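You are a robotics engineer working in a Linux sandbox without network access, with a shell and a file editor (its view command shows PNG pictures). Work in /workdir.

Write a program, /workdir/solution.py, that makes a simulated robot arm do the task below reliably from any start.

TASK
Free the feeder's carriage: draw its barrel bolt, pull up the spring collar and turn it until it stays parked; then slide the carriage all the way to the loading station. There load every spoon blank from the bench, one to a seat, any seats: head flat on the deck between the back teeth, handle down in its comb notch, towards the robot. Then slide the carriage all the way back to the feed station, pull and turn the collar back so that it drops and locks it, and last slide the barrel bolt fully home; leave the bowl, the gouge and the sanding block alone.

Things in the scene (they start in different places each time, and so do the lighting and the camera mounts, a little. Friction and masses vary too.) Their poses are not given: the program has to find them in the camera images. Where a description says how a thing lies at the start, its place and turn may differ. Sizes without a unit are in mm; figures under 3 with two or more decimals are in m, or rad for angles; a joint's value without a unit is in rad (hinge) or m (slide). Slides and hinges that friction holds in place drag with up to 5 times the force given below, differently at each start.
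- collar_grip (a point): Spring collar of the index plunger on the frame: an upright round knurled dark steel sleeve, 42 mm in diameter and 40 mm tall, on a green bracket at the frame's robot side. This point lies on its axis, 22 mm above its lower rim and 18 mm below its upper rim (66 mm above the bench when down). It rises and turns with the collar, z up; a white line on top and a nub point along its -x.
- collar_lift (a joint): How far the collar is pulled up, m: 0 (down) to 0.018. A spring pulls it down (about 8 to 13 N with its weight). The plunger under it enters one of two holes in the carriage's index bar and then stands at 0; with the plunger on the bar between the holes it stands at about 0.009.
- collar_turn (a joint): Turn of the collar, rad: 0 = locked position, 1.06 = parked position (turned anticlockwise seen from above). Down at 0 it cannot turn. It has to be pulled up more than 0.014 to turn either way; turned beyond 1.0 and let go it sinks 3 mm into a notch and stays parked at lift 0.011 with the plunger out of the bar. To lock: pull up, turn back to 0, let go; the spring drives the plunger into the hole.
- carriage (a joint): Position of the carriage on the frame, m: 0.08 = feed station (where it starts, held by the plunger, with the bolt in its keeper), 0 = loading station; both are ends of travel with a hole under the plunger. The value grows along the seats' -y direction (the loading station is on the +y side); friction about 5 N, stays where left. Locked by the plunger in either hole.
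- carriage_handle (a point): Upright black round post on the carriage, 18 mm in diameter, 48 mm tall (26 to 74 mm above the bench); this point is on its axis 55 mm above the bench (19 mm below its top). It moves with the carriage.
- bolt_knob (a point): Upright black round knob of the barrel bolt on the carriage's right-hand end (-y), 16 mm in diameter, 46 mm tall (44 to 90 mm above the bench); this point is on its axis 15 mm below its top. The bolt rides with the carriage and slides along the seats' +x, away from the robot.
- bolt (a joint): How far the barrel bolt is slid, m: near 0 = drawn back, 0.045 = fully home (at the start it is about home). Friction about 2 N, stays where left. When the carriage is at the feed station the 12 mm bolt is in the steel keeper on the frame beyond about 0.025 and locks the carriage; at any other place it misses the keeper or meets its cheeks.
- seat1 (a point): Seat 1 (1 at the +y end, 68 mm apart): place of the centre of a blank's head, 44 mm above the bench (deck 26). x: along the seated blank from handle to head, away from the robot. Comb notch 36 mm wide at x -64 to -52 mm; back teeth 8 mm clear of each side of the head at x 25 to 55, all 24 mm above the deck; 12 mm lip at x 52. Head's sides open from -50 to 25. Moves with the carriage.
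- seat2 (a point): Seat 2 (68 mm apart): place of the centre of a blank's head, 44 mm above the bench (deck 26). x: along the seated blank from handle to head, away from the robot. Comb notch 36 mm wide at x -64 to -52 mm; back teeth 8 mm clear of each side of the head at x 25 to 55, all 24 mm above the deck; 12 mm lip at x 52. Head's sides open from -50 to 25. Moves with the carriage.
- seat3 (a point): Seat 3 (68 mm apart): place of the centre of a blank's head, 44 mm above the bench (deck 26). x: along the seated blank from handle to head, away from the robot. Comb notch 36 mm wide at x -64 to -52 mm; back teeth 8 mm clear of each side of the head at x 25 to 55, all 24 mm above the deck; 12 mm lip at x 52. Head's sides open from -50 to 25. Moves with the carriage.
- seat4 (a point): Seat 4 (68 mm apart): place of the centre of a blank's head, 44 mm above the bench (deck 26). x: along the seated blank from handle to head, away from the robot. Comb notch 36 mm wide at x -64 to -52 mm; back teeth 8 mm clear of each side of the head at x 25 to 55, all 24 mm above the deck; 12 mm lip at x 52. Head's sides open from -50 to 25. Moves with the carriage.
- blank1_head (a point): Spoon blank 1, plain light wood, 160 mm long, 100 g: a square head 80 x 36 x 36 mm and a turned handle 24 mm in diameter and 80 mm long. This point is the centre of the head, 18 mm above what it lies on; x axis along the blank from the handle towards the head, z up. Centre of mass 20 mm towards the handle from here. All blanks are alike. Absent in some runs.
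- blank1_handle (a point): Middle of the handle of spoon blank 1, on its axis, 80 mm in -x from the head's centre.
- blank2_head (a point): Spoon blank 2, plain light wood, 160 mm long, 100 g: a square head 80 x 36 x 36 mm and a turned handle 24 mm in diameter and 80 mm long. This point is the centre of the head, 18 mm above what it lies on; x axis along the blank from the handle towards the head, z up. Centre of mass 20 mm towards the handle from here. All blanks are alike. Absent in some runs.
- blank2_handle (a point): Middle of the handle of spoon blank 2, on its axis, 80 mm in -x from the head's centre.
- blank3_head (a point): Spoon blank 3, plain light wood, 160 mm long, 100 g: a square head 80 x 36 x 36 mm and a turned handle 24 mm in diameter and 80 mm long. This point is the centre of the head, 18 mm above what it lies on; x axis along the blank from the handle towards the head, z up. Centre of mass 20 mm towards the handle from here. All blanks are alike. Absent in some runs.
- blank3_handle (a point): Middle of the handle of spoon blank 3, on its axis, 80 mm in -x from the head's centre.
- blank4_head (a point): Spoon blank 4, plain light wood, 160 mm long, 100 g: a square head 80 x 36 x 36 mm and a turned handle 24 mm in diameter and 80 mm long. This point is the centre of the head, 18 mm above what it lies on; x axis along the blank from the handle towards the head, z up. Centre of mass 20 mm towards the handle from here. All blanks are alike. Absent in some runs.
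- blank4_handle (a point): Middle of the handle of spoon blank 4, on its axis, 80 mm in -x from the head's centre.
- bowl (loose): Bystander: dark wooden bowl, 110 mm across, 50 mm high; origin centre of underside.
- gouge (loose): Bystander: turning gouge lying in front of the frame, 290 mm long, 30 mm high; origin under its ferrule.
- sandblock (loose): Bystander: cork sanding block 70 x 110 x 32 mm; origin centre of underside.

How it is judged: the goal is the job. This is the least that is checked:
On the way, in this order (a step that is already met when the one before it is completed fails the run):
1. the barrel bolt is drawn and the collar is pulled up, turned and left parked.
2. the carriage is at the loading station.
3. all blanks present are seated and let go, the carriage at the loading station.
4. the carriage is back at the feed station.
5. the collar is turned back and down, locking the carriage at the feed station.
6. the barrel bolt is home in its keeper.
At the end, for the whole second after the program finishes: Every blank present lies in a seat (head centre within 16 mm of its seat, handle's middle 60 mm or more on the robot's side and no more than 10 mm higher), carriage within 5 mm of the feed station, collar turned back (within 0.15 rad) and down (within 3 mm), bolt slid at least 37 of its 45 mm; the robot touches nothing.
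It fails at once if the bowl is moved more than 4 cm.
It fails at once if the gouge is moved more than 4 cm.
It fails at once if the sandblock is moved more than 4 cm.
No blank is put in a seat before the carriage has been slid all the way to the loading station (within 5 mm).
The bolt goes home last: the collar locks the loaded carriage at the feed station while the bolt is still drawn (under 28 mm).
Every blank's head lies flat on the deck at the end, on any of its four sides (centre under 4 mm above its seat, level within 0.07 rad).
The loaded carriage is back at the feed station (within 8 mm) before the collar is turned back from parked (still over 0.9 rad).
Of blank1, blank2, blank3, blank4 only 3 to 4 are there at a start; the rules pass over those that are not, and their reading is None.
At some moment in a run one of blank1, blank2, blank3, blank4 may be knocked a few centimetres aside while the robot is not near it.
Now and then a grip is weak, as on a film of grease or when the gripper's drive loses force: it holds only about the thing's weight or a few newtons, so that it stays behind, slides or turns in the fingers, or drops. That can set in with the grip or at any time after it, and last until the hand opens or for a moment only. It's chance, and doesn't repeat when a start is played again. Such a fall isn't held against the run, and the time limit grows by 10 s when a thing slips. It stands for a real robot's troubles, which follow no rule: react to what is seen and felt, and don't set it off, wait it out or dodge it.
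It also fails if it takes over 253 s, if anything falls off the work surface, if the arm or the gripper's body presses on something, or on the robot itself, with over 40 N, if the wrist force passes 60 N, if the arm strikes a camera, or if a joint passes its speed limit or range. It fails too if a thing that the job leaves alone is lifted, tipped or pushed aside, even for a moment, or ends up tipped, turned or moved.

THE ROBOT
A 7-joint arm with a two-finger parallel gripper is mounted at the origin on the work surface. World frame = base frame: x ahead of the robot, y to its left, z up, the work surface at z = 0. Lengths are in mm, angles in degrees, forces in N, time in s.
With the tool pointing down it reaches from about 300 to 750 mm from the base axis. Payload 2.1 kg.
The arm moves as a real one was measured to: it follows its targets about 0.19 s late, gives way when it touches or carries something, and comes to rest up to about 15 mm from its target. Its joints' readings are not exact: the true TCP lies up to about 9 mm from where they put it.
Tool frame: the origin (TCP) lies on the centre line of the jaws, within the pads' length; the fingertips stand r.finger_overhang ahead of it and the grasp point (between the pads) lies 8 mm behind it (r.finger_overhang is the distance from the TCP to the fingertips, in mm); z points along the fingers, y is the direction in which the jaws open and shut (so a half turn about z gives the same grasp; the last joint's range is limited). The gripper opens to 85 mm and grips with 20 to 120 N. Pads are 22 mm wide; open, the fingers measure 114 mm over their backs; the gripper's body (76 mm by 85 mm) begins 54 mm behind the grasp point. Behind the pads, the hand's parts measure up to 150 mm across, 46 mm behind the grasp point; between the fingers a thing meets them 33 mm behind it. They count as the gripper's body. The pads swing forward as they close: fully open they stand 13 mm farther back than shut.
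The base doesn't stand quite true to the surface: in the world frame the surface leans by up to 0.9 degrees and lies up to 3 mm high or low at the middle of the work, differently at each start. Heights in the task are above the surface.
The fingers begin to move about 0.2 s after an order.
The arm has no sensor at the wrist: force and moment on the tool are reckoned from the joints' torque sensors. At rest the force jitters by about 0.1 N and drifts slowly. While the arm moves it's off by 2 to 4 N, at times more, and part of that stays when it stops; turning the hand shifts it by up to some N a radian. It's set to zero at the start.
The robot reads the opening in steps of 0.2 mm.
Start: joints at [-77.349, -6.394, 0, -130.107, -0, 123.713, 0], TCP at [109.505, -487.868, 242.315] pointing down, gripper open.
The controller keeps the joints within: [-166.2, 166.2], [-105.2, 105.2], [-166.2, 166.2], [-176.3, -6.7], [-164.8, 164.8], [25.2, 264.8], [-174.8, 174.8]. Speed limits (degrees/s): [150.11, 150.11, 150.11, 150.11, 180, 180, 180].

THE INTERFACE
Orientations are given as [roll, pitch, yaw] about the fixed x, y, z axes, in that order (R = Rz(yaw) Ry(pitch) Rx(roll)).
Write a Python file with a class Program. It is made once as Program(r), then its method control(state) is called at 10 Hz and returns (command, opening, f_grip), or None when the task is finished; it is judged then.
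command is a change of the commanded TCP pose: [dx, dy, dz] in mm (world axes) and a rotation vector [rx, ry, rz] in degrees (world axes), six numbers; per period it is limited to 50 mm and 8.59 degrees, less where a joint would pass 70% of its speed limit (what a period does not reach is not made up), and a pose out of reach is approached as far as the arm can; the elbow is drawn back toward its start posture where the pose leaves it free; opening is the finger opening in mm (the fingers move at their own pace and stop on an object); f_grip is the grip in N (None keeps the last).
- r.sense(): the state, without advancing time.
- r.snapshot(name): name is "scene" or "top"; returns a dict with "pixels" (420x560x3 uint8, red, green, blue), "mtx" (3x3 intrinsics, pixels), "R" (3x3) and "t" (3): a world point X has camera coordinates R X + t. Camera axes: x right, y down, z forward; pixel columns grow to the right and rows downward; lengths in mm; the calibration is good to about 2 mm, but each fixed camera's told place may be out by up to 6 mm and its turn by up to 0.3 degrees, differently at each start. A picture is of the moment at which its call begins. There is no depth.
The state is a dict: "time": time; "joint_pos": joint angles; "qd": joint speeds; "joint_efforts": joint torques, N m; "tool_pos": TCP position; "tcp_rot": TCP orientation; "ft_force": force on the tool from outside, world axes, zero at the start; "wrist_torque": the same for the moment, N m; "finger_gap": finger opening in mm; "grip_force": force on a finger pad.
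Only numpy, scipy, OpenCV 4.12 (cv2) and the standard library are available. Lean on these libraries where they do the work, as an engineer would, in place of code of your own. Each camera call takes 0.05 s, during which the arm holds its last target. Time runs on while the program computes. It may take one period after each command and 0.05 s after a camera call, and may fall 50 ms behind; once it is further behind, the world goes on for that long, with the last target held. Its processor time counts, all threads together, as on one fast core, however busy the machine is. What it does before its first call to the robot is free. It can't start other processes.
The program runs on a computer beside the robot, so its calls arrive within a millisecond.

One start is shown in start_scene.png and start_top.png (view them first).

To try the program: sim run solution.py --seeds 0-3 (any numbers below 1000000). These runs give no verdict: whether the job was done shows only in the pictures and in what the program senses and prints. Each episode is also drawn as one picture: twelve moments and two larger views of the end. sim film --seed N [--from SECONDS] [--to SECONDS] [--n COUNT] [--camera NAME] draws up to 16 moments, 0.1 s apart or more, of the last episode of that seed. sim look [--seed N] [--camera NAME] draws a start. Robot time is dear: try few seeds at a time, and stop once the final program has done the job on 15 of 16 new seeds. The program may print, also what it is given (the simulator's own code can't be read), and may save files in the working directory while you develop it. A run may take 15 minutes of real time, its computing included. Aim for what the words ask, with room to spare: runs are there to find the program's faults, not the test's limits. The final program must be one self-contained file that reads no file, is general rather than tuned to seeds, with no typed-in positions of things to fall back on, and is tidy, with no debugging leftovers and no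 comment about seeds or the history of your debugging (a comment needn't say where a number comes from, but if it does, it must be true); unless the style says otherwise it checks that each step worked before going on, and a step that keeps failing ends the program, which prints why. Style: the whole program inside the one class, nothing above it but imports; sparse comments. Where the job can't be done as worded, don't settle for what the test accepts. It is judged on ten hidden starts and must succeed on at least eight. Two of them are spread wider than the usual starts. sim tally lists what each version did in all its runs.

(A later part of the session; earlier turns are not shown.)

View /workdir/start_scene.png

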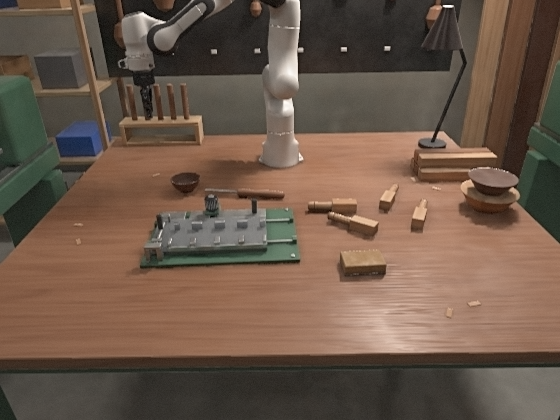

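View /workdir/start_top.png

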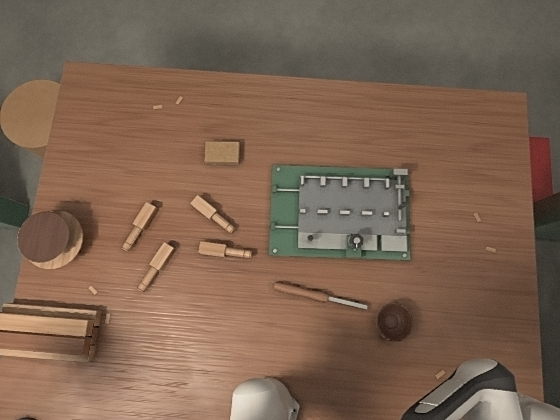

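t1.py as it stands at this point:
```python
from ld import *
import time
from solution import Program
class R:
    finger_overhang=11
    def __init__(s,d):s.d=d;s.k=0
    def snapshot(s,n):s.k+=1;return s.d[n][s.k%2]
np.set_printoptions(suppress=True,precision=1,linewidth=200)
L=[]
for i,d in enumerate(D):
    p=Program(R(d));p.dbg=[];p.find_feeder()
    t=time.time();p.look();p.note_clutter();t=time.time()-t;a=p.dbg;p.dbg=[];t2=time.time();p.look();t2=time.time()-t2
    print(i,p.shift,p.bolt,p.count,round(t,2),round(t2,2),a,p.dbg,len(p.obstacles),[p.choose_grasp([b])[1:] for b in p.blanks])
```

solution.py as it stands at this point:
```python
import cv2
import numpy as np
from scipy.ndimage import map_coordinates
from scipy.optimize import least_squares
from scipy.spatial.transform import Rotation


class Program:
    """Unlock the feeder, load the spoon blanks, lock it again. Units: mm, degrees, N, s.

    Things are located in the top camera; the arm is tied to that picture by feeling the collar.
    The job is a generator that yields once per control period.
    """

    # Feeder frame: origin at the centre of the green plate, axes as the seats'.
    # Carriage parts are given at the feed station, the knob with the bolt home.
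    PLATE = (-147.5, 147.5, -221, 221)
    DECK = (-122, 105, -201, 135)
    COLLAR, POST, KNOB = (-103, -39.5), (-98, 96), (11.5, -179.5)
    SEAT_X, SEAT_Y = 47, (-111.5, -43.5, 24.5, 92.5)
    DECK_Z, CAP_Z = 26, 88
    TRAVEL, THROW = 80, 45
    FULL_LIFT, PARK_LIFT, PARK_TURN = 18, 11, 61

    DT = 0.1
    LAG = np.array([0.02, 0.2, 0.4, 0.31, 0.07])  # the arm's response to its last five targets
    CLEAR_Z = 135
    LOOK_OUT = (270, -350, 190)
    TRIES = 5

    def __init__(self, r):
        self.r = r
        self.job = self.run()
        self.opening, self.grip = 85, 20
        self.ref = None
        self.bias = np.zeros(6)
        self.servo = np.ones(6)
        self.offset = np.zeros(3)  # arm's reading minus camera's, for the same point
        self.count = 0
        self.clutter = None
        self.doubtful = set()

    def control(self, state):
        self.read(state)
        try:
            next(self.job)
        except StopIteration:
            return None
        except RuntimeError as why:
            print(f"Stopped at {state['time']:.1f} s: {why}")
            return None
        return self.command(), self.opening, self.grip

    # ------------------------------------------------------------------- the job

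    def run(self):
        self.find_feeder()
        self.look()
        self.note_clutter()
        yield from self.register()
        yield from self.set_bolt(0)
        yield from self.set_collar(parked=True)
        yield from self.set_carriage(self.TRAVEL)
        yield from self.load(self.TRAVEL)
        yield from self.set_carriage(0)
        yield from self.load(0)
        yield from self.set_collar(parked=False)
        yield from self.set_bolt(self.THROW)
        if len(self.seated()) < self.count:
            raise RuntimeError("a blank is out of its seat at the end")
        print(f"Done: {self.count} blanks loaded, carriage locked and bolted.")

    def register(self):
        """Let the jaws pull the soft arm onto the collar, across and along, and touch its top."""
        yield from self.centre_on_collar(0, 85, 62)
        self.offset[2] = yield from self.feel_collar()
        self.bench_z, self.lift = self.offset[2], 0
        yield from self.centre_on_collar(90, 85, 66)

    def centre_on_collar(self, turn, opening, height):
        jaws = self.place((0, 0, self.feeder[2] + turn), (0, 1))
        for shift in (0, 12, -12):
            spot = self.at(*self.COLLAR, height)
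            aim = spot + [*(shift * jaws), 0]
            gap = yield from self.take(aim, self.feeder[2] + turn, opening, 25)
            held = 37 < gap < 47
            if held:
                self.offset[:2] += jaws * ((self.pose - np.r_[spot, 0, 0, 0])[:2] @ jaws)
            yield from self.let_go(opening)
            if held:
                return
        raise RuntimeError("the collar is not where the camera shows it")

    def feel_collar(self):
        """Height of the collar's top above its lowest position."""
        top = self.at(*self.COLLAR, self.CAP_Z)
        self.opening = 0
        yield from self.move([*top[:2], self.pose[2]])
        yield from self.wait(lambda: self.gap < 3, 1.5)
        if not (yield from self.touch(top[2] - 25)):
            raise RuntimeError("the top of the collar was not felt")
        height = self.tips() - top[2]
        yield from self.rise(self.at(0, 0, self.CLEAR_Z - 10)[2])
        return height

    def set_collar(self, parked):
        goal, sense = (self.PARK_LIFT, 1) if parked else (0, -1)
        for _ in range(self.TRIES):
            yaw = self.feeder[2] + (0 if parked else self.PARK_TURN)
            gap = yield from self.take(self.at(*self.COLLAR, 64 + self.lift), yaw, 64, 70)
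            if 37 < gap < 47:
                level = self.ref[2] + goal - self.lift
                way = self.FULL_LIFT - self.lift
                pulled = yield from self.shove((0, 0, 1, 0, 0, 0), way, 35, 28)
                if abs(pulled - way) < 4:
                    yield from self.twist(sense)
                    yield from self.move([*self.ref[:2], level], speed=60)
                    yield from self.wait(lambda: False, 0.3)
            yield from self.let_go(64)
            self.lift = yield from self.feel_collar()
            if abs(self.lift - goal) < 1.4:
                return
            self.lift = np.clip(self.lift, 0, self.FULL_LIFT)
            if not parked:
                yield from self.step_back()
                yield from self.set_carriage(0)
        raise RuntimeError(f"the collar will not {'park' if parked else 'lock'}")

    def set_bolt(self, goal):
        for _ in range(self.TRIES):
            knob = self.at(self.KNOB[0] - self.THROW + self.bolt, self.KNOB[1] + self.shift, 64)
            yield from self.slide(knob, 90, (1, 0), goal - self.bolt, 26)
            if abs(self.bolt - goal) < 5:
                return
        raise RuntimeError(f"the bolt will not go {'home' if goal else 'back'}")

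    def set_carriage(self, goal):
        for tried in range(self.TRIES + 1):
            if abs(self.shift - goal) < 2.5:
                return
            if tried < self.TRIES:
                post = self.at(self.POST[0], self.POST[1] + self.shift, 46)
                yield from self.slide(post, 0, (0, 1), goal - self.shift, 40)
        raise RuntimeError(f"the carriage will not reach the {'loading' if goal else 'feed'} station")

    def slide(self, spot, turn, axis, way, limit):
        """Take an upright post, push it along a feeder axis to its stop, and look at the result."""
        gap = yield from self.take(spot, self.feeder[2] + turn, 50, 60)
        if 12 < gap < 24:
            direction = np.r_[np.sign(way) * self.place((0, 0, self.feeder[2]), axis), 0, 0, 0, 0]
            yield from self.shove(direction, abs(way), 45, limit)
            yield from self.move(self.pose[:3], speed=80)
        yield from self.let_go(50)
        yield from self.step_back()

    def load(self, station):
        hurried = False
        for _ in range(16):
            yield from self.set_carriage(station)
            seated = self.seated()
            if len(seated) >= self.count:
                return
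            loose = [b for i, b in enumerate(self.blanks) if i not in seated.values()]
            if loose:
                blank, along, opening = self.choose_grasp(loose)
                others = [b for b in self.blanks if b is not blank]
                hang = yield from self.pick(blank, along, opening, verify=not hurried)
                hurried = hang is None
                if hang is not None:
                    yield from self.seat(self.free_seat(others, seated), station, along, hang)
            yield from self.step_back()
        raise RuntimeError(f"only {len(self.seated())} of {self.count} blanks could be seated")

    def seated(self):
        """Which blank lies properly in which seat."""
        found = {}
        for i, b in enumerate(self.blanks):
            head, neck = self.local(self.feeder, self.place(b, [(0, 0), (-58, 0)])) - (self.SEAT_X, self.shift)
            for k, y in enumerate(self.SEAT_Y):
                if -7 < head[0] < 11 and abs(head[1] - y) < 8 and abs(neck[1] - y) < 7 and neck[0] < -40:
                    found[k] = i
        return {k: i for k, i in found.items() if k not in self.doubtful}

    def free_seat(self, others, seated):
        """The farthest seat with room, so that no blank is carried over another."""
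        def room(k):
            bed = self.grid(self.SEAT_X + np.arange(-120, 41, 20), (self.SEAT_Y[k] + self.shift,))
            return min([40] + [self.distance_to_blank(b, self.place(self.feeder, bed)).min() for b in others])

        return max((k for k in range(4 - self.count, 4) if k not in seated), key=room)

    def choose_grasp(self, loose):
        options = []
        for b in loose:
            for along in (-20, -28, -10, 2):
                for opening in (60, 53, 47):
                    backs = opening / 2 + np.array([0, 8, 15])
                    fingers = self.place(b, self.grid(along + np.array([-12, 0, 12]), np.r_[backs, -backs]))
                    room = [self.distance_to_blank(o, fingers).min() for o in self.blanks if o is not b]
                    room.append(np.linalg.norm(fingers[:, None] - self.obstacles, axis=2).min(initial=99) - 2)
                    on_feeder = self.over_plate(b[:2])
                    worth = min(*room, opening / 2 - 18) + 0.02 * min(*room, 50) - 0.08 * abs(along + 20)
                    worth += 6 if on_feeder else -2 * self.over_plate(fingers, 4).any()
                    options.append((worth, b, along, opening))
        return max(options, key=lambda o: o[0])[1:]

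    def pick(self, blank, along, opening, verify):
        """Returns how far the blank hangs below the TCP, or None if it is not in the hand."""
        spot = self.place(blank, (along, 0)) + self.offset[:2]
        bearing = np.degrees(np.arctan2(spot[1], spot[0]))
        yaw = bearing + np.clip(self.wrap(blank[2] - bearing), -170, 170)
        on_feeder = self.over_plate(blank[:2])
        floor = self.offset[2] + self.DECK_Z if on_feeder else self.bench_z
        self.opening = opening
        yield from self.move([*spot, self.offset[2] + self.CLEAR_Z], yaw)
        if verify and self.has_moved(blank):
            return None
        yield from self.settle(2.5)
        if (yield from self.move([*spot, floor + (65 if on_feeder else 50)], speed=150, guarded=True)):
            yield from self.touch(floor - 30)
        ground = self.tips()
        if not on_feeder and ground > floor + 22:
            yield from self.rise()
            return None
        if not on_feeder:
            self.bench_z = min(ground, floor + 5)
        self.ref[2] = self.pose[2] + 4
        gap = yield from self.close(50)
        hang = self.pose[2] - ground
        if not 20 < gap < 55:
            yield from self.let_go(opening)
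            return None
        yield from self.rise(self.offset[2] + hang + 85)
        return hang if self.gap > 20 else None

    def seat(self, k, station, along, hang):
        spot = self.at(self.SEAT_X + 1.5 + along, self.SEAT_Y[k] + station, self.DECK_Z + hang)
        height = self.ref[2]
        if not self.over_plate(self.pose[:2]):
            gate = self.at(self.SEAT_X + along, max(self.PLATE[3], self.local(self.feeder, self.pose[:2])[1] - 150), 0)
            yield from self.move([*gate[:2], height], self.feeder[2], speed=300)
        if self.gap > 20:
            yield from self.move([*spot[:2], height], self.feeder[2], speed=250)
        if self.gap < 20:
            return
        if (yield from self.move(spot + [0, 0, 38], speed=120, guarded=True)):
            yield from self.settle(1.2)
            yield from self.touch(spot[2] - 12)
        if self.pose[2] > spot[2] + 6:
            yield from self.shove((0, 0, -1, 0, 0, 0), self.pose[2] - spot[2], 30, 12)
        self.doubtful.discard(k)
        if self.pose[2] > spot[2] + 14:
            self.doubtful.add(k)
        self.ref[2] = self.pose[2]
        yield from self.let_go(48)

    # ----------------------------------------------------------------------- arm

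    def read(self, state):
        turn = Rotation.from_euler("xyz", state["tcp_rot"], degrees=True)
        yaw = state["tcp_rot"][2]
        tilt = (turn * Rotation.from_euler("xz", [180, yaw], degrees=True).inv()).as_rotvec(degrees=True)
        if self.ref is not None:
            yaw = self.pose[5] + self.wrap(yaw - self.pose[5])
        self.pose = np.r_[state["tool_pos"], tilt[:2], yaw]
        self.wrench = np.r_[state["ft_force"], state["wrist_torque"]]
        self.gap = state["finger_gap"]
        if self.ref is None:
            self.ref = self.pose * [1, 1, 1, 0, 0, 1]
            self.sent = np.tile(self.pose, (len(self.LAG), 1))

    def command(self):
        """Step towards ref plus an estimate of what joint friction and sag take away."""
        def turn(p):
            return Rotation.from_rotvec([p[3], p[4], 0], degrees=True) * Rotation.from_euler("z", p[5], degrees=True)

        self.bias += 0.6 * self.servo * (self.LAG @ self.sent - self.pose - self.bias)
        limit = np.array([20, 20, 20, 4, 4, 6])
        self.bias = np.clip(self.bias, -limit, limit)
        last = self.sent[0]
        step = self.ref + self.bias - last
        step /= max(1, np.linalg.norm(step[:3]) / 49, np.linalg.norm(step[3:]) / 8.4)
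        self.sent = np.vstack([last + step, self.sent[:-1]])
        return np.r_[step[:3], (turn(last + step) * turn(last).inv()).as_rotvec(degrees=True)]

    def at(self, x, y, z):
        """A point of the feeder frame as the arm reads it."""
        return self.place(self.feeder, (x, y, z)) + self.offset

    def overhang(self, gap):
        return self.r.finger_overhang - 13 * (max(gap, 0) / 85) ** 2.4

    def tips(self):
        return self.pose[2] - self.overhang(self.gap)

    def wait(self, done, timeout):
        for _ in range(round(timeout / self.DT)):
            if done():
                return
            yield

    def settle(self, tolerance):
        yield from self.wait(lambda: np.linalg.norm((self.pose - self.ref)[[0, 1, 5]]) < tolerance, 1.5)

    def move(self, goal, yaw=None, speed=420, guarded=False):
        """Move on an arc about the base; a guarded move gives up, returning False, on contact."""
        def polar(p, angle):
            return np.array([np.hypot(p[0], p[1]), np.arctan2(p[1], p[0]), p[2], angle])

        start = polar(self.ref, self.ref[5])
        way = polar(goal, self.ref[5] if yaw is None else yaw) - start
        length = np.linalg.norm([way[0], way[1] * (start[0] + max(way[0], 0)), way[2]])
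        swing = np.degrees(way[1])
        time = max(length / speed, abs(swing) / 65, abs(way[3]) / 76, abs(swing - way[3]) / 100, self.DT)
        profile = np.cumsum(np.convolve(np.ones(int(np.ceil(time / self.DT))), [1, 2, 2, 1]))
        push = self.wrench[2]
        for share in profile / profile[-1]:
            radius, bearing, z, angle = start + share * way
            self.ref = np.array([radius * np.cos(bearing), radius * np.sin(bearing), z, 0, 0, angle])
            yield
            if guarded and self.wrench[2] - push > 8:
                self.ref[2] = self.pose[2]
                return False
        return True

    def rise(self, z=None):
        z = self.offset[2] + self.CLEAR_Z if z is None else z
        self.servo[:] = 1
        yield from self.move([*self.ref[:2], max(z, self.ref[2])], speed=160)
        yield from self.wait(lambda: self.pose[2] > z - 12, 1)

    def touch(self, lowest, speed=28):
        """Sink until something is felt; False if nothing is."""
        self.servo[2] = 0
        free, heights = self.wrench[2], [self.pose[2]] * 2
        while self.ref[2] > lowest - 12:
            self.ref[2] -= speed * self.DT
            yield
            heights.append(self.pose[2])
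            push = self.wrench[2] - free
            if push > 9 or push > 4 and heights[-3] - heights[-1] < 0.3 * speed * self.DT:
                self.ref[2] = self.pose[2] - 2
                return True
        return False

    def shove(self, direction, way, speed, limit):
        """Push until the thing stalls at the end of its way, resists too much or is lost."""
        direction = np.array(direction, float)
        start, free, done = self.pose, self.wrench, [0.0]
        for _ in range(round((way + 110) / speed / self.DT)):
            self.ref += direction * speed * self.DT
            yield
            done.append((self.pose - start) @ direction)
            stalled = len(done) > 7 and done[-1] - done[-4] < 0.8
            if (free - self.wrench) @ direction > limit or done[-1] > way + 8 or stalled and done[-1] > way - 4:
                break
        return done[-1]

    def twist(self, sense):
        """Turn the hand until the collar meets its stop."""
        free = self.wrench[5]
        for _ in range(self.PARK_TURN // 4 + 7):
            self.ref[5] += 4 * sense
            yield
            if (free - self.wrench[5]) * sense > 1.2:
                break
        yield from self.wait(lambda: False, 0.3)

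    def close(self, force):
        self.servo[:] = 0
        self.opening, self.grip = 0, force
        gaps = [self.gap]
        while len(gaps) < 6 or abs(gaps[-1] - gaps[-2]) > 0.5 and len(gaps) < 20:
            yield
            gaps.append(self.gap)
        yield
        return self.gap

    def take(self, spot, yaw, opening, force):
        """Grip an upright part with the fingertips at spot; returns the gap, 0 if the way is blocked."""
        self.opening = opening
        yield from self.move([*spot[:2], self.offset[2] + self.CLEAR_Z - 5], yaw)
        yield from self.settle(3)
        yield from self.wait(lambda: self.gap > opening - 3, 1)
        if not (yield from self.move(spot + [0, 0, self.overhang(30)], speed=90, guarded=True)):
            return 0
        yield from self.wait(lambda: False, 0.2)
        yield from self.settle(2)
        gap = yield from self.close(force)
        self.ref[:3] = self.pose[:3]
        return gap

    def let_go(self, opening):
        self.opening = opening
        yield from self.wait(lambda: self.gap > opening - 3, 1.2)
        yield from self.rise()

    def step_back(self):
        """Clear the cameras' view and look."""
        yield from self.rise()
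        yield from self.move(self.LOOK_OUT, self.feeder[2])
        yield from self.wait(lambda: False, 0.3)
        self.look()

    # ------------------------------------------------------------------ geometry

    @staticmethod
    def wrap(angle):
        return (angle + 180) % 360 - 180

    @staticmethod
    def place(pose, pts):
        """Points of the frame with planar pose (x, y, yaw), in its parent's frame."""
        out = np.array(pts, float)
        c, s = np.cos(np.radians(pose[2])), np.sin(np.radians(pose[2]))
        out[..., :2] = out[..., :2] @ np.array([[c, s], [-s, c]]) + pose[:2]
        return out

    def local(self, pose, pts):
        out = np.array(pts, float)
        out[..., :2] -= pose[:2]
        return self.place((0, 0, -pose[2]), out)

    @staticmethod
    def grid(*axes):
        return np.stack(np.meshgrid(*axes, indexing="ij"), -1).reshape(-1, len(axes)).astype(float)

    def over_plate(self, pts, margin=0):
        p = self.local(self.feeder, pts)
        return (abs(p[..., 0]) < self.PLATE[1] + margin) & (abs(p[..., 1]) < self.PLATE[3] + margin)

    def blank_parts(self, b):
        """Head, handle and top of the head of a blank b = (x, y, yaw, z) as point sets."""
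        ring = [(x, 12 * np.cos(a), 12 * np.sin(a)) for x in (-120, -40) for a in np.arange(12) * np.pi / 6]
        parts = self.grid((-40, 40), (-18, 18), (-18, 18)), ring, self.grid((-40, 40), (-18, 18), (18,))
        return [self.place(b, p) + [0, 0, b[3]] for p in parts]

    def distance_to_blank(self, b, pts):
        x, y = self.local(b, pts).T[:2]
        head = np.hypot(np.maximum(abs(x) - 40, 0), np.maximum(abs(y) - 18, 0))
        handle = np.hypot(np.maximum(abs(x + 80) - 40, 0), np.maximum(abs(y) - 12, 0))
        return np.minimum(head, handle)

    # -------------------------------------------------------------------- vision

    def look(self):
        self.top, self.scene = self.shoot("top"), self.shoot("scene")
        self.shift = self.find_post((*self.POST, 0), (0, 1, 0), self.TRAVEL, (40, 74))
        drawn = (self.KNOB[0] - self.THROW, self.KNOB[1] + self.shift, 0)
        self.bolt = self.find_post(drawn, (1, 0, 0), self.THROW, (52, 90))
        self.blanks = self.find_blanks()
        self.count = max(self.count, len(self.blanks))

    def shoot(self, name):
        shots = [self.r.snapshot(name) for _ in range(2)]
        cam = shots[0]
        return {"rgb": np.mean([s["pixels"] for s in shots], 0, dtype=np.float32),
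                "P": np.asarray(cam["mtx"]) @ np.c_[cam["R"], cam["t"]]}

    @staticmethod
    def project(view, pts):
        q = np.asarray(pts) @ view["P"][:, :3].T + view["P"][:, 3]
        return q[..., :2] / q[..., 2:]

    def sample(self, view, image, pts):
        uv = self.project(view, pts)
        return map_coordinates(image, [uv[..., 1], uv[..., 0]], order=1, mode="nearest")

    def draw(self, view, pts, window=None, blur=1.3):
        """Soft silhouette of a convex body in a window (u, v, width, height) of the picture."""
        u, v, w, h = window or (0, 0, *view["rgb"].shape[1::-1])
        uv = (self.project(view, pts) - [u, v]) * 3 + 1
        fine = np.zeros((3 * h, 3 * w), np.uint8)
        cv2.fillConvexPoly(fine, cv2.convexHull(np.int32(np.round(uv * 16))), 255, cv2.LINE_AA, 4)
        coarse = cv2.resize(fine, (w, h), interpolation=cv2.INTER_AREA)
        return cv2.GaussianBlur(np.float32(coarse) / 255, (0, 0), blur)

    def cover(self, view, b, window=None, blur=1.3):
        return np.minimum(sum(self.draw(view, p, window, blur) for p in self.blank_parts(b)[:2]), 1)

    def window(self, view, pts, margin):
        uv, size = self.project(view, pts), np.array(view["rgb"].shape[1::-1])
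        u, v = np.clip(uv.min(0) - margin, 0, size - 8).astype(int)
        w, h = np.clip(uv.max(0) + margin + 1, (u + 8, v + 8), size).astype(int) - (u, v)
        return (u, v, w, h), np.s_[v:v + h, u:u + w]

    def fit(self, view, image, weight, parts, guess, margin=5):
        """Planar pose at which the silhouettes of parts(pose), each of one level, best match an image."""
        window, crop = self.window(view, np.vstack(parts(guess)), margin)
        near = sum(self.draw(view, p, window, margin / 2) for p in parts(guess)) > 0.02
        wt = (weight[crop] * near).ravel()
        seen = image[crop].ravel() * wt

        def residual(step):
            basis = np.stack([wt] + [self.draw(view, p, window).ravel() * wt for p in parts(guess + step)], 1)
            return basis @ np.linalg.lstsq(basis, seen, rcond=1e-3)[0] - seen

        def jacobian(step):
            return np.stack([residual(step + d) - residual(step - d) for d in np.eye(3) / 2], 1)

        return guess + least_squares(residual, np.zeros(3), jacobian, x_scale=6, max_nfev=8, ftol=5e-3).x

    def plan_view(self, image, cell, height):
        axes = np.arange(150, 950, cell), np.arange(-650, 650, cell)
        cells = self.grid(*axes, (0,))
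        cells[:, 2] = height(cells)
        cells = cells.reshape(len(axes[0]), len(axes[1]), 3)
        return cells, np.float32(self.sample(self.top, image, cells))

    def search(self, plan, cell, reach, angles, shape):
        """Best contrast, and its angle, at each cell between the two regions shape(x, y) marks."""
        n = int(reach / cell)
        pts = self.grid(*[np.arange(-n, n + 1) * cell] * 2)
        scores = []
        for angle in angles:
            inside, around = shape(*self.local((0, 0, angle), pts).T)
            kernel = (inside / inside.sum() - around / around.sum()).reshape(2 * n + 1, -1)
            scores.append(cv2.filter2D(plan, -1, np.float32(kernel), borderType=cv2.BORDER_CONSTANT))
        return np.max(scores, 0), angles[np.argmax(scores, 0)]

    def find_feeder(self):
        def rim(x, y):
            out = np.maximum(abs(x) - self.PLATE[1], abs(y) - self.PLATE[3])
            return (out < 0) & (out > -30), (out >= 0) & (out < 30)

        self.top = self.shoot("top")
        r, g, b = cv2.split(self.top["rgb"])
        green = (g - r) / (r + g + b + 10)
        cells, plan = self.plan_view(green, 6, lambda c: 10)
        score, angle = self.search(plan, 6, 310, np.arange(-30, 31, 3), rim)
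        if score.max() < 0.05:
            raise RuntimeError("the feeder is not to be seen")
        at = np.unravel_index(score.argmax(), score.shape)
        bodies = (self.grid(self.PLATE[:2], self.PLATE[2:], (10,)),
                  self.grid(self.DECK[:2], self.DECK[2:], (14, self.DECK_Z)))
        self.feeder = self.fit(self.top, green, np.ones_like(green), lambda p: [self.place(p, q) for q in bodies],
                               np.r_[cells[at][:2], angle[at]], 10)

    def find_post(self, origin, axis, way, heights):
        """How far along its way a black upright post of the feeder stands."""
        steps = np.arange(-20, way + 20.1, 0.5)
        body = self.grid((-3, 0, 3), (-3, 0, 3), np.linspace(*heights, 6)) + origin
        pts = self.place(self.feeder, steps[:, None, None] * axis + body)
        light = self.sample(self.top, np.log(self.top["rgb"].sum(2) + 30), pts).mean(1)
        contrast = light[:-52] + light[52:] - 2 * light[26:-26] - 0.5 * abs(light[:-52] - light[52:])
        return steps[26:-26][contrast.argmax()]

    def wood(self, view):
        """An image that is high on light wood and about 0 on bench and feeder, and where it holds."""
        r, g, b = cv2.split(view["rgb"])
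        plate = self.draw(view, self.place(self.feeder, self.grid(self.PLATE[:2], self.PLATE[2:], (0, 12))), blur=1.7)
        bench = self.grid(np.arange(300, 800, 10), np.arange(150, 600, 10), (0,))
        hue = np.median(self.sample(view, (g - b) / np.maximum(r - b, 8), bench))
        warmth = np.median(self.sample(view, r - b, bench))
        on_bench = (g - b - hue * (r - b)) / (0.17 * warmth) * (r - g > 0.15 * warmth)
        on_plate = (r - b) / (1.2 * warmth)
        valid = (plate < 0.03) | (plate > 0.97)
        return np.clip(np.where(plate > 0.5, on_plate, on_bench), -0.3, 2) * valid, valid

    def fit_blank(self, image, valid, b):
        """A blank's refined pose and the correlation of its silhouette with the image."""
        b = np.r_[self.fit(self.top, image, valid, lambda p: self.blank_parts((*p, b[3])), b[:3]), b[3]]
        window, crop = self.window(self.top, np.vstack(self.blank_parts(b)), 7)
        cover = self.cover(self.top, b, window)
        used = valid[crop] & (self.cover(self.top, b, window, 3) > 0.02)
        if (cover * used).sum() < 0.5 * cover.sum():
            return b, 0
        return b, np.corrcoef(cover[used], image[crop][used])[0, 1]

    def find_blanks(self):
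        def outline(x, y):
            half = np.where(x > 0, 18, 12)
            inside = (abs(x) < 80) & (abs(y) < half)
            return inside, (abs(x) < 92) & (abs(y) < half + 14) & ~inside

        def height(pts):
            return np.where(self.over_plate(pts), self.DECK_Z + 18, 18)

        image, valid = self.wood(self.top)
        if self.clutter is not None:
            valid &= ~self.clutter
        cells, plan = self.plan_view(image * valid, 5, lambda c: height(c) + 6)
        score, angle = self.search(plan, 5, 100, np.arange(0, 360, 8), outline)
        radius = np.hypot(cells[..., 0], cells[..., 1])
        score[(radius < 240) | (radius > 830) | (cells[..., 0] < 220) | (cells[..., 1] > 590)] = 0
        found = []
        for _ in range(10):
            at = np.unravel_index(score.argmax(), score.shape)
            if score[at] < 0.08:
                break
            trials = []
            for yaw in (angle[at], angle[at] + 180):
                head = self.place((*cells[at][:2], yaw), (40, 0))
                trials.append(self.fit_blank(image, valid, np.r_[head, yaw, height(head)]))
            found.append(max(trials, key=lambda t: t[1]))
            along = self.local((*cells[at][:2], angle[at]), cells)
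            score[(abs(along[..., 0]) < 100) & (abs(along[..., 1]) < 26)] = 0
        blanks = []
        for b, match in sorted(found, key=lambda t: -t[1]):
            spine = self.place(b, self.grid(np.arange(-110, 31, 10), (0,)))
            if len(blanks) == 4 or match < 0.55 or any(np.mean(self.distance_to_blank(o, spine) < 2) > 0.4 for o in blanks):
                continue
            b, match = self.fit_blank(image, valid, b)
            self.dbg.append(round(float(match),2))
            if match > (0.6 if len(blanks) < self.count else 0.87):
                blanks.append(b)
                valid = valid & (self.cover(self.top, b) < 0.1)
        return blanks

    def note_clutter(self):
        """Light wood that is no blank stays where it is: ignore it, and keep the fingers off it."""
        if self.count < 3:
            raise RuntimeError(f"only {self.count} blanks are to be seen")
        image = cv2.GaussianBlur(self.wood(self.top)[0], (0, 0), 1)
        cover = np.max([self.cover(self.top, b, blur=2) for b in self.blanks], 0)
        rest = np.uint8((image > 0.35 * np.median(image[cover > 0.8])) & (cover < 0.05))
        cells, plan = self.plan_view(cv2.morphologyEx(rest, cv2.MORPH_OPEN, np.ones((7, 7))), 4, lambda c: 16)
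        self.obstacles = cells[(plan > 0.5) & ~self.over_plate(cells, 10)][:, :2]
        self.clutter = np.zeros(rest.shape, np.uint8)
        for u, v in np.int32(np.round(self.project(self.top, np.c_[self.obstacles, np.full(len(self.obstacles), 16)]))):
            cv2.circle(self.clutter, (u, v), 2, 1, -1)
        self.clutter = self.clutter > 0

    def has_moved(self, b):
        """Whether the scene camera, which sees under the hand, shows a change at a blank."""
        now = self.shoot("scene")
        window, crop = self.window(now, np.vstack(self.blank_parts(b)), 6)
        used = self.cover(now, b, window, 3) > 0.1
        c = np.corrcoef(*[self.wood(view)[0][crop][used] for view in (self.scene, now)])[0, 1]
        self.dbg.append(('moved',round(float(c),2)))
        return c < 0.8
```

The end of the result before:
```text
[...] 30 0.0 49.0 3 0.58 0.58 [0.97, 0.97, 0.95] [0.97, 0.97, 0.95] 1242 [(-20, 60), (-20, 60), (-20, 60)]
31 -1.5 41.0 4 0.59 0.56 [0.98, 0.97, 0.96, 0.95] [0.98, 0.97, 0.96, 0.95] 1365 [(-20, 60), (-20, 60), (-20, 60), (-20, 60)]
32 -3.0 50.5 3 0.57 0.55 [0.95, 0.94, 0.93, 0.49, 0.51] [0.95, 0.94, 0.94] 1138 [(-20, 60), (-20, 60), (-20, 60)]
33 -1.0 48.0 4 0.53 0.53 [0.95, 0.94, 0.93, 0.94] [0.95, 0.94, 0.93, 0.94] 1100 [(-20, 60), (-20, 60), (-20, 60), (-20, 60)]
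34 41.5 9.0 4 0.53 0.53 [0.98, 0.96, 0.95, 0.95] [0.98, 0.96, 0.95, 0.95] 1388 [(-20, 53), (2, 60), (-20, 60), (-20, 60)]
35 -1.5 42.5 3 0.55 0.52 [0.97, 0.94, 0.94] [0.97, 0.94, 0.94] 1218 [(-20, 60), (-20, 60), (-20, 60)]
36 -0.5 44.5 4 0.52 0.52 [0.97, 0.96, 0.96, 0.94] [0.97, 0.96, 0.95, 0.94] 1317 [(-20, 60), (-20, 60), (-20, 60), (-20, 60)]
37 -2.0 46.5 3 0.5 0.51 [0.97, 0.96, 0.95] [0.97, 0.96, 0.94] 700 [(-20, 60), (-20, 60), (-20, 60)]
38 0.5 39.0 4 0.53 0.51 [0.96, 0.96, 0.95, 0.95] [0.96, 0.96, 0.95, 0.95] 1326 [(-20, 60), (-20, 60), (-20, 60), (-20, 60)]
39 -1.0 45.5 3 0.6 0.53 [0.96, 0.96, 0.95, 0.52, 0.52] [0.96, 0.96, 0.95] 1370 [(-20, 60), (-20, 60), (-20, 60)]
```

```bash
cd /workdir; cat > ed.py <<'E'
import re
def sub(pairs,f='/workdir/solution.py'):
    s=open(f).read()
    for a,b in pairs:
        if a.startswith('def '):
            m=re.search(r'    '+re.escape(a)+r'\(.*?\n(?=\n    (def |@|# ---)|\Z)',s,re.S);assert m,a
            s=s[:m.start()]+b.lstrip('\n')+s[m.end()+(0 if b else 1):]
        else:
            assert s.count(a)==1,(a,s.count(a));s=s.replace(a,b)
    open(f,'w').write(s)
E
python3 - <<'E'
from ed import sub
sub([('def find_post','''
    def find_carriage(self):
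        """Its shift from the feed station, from whichever end of the index bar stands over green."""
        def green(y):
            pts = self.place(self.feeder, self.grid(y, np.arange(-115, -84, 5), (self.DECK_Z,))[:, [1, 0, 2]])
            return self.sample(self.top, image, pts).reshape(len(y), -1).mean(1)

        image, edges = self.greenness(), []
        for end, outward, shifts in ((self.DECK[3], 1, np.arange(-6, 55, 0.5)), (self.DECK[2], -1, np.arange(30, 86, 0.5))):
            step = sum((green(end + shifts + outward * d) - green(end + shifts - outward * d)) / d for d in (2, 4, 6, 8))
            edges.append((step.max(), shifts[step.argmax()]))
        return max(edges)[1]

    def greenness(self):
        r, g, b = cv2.split(self.top["rgb"])
        return (g - r) / (r + g + b + 10)
'''),
('''        r, g, b = cv2.split(self.top["rgb"])
        green = (g - r) / (r + g + b + 10)
''','        green = self.greenness()\n'),
('''        self.shift = self.find_post((*self.POST, 0), (0, 1, 0), self.TRAVEL, (40, 74))
        drawn = (self.KNOB[0] - self.THROW, self.KNOB[1] + self.shift, 0)
        self.bolt = self.find_post(drawn, (1, 0, 0), self.THROW, (52, 90))
''','        self.shift = self.find_carriage()\n'),
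('def set_bolt','''
    def set_bolt(self, goal):
        drawn = self.KNOB[0] - self.THROW
        for _ in range(self.TRIES):
            knob = self.at(drawn + self.bolt, self.KNOB[1], 64)
            reached = yield from self.slide(knob, 0, goal - self.bolt, 16, 28)
            if reached is not None:
                self.bolt = np.clip(reached - drawn, 0, self.THROW)
            if abs(self.bolt - goal) < 4:
                return
        raise RuntimeError(f"the bolt will not go {'home' if goal else 'back'}")
'''),
("                yield from self.slide(post, 0, (0, 1), goal - self.shift, 40)\n","                yield from self.slide(post, 1, goal - self.shift, 18, 40)\n                yield from self.step_back()\n"),
('def slide','''
    def slide(self, spot, axis, way, width, limit):
        """Push an upright post along feeder axis 0 or 1, with the flat of a pad, to its stop.
        Returns the coordinate at which the post was left, None if it was not in the jaws."""
        direction = np.sign(way) * self.place((0, 0, self.feeder[2]), np.eye(6)[axis])
        reached = None
        gap = yield from self.take(spot, self.feeder[2] + 90 * (1 - axis), 56, 60)
        if abs(gap - width) < 4:
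            yield from self.shove(direction, abs(way) + (spot - self.pose[:3]) @ direction[:3], 45, limit)
            yield from self.move(self.pose[:3], speed=120)
            if self.gap > width - 4:
                reached = self.local(self.feeder, self.pose[:3] - self.offset)[axis] - np.sign(way) * (self.gap - gap) / 2
        yield from self.let_go(50)
        return reached
'''),
("        self.count = 0\n","        self.bolt = self.THROW\n        self.count = 0\n"),
('''        yield from self.set_bolt(self.THROW)
''','''        yield from self.set_bolt(self.THROW)
        yield from self.step_back()
'''),
('''        return b, np.corrcoef(cover[used], image[crop][used])[0, 1]''','''        lit = cover + 0.6 * self.draw(self.top, self.blank_parts(b)[2], window)
        return b, max(np.corrcoef(model[used], image[crop][used])[0, 1] for model in (cover, lit))'''),
("else 0.87)","else 0.8)"),
("np.ones((7, 7))","np.ones((15, 15))"),
])
E
sed -i 's/p.shift,p.bolt,/p.shift,/; s/,\[p.choose_grasp.*$/)/' t1.py;OMP_NUM_THREADS=1 python3 t1.py
cat > mk.sh <<'E'
cd /workdir; sed 's/^class Program:/class Base:/' solution.py > dev.py; cat wrap.py >> dev.py
E
cat > wrap.py <<'E'


import pickle, sys, inspect, traceback
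np.set_printoptions(suppress=True, precision=1, linewidth=200)
class Program(Base):
    def __init__(s, r):
        super().__init__(r); s.dbg=[]; s.log=[]; s.views=[]; s.t=0
    def control(s, st):
        s.t=st['time']
        try: out=super().control(st)
        except Exception:
            print(traceback.format_exc()); out=None
        g=s.job; names=[]
        while g is not None and hasattr(g,'gi_code'):
            if g.gi_code.co_name!='w': names.append(g.gi_code.co_name)
            g=g.gi_yieldfrom
        s.log.append((s.t,'/'.join(names[1:]),s.pose.copy(),s.ref.copy(),s.bias.copy(),s.wrench.copy(),s.gap,st['grip_force'],st['joint_pos']))
        if out is None:
            n='%d_%d'%(round(s.feeder[0]/5),round(-s.feeder[1]/5)); print('log',n)
            pickle.dump(dict(log=s.log,views=s.views,feeder=s.feeder,offset=s.offset),open(f'/workdir/data/run_{n}.pkl','wb'))
        return out
    def look(s):
        s.dbg=[]; super().look()
        s.views.append((s.t,{k:(v.astype(np.uint8) if k=='rgb' else v) for k,v in s.top.items()},{k:(v.astype(np.uint8) if k=='rgb' else v) for k,v in s.scene.items()},s.blanks))
        L=[]
        for b in s.blanks:
            h=s.local(s.feeder,b[:2])-(s.SEAT_X,s.shift);k=np.argmin(abs(np.array(s.SEAT_Y)-h[1]))
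            L.append('S%d(%.1f %.1f %.1f)'%(k,h[0],h[1]-s.SEAT_Y[k],s.wrap(b[2]-s.feeder[2])) if s.over_plate(b[:2]) else '(%.0f %.0f %.0f)'%(b[0],b[1],s.wrap(b[2])))
        print('%.1f look shift %.1f'%(s.t,s.shift),*sorted(L),min(s.dbg+[1]) if len(s.dbg)==len(s.blanks) else s.dbg)
    def has_moved(s,b):
        s.dbg=[];m=super().has_moved(b)
        if not s.dbg or s.dbg[0][1]<.93: print('   ',m,s.dbg)
        return m
def trace(name,extra):
    f=getattr(Base,name)
    def w(s,*a,**k):
        v=yield from f(s,*a,**k)
        print('%.1f %s'%(s.t,name),np.round(v,1) if v is not None else '',extra(s,a)); return v
    setattr(Program,name,w)
trace('register',lambda s,a:(s.offset,s.feeder))
trace('feel_collar',lambda s,a:'')
trace('shove',lambda s,a:'way %.1f'%a[1])
trace('slide',lambda s,a:'')
trace('twist',lambda s,a:'%.1f'%(s.pose[5]-s.feeder[2]))
trace('pick',lambda s,a:'along %d open %d gap %.1f bench %.1f'%(a[1],a[2],s.gap,s.bench_z))
E
sh mk.sh; sim run dev.py --seeds 0
```

```text
0 -5.0 4 0.54 0.5 [0.98, 0.96, 0.96, 0.96] [0.98, 0.96, 0.96, 0.96] 721
1 -5.0 4 0.52 0.5 [0.95, 0.94, 0.92, 0.91] [0.95, 0.94, 0.92, 0.91] 906
2 -4.5 4 0.53 0.51 [0.98, 0.96, 0.93, 0.93] [0.98, 0.96, 0.93, 0.93] 508
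3 -5.5 3 0.54 0.52 [0.97, 0.97, 0.96, 0.47] [0.97, 0.97, 0.96] 935
4 -3.5 4 0.52 0.51 [0.97, 0.96, 0.96, 0.96] [0.97, 0.96, 0.96, 0.96] 542
5 -4.5 3 0.55 0.52 [0.96, 0.95, 0.97, 0.56] [0.96, 0.95, 0.97] 997
6 -1.5 3 0.55 0.5 [0.95, 0.95, 0.92, 0.56, 0.56] [0.95, 0.95, 0.92] 983
7 -3.0 3 0.56 0.51 [0.97, 0.95, 0.94, 0.54, 0.54] [0.97, 0.95, 0.94] 1106
8 -6.0 4 0.51 0.49 [0.97, 0.97, 0.95, 0.92] [0.97, 0.97, 0.95, 0.92] 909
9 -3.0 4 0.48 0.51 [0.95, 0.94, 0.93, 0.91] [0.95, 0.94, 0.93, 0.91] 1021
10 -5.0 4 0.5 0.49 [0.97, 0.97, 0.97, 0.96] [0.97, 0.97, 0.97, 0.96] 1010
11 -3.5 4 0.52 0.48 [0.96, 0.95, 0.95, 0.93] [0.96, 0.95, 0.95, 0.93] 896
12 85.5 4 0.51 0.49 [0.97, 0.96, 0.96, 0.94] [0.97, 0.96, 0.96, 0.94] 580
13 -3.0 3 0.54 0.51 [0.97, 0.96, 0.94, 0.47] [0.97, 0.96, 0.94] 974
14 -2.5 4 0.54 0.52 [0.97, 0.97, 0.97, 0.95] [0.97, 0.97, 0.97, 0.95] 1049
15 -4.0 4 0.55 0.56 [0.97, 0.96, 0.96, 0.95] [0.97, 0.95, 0.96, 0.96] 874
16 -3.0 4 0.55 0.54 [0.98, 0.97, 0.97, 0.96] [0.98, 0.97, 0.97, 0.96] 583
17 -4.5 3 0.54 0.51 [0.97, 0.96, 0.96] [0.97, 0.96, 0.96] 727
18 -5.5 4 0.48 0.48 [0.97, 0.97, 0.96, 0.95] [0.97, 0.97, 0.96, 0.95] 536
19 -4.5 4 0.51 0.52 [0.96, 0.96, 0.93, 0.91] [0.96, 0.96, 0.93, 0.91] 1057
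20 -2.0 3 0.56 0.53 [0.97, 0.96, 0.96] [0.97, 0.96, 0.96] 957
21 -4.0 4 0.51 0.49 [0.96, 0.96, 0.95, 0.93] [0.96, 0.96, 0.95, 0.93] 925
22 -3.0 4 0.52 0.54 [0.97, 0.97, 0.96, 0.96] [0.97, 0.97, 0.96, 0.96] 1006
23 -2.5 3 0.55 0.52 [0.97, 0.97, 0.96, 0.65] [0.97, 0.97, 0.96] 1088
24 -5.0 3 0.53 0.52 [0.98, 0.96, 0.95] [0.98, 0.96, 0.95] 731
25 -2.5 3 0.57 0.56 [0.96, 0.92, 0.96] [0.96, 0.92, 0.96] 520
26 -4.0 3 0.55 0.53 [0.97, 0.97, 0.95] [0.97, 0.97, 0.95] 437
27 -3.5 3 0.59 0.53 [0.97, 0.97, 0.96, 0.62, 0.61, 0.61] [0.97, 0.97, 0.96] 1076
28 -4.5 3 0.55 0.53 [0.98, 0.96, 0.95, 0.62] [0.98, 0.96, 0.95] 974
29 -3.5 4 0.53 0.53 [0.94, 0.93, 0.93, 0.95] [0.94, 0.93, 0.93, 0.95] 913
30 -3.0 3 0.57 0.54 [0.97, 0.97, 0.97] [0.97, 0.97, 0.97] 868
31 -4.0 4 0.6 0.56 [0.98, 0.98, 0.98, 0.98] [0.98, 0.98, 0.98, 0.98] 1127
32 -4.0 3 0.63 0.59 [0.97, 0.95, 0.94, 0.59, 0.61] [0.97, 0.95, 0.95] 967
33 -4.0 4 0.55 0.54 [0.96, 0.95, 0.94, 0.97] [0.96, 0.95, 0.94, 0.97] 817
34 0.0 4 0.55 0.55 [0.98, 0.98, 0.96, 0.96] [0.98, 0.98, 0.96, 0.96] 1020
35 -4.5 3 0.56 0.54 [0.98, 0.97, 0.96] [0.98, 0.97, 0.96] 916
36 -4.5 4 0.54 0.54 [0.97, 0.96, 0.96, 0.96] [0.97, 0.96, 0.95, 0.96] 976
37 -2.5 3 0.58 0.6 [0.97, 0.96, 0.95] [0.97, 0.96, 0.94] 532
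38 -2.5 4 0.6 0.56 [0.98, 0.97, 0.96, 0.95] [0.98, 0.97, 0.96, 0.95] 1031
39 -4.0 3 0.6 0.54 [0.97, 0.96, 0.96, 0.61, 0.62] [0.97, 0.96, 0.96] 1069
seed 0: ran (42.75 s, 0.55 s of it while the program computed)
  peaks (forces smoothed over 0.04 s; joint_speed as a share of its limit): {'wrist_N': 19.22, 'joint_speed': 0.52}
  printed:
    0.0 look shift -5.0 (344 355 -176) (426 135 178) (461 452 128) (623 295 -7) 0.91
    9.7 feel_collar 1.5 
    14.8 register  (array([-4.5, -7.9,  1.5]), array([ 529.6, -226.4,   -3.6]))
    19.9 shove 44.6 way 47.7
    21.9 slide -29.3 
    24.9 shove 0.8 way 4.5
    26.8 slide -29.3 
    29.8 shove 0.7 way 4.3
    31.6 slide -29.3 
    34.6 shove 0.7 way 4.3
    36.5 slide -29.4 
    39.5 shove 0.7 way 4.3
    41.5 slide -29.3 
    Stopped at 41.5 s: the bolt will not go back
    log 106_45
seed 0 drawn, picture: /workdir/pics/film_43_0.png
1 run
```

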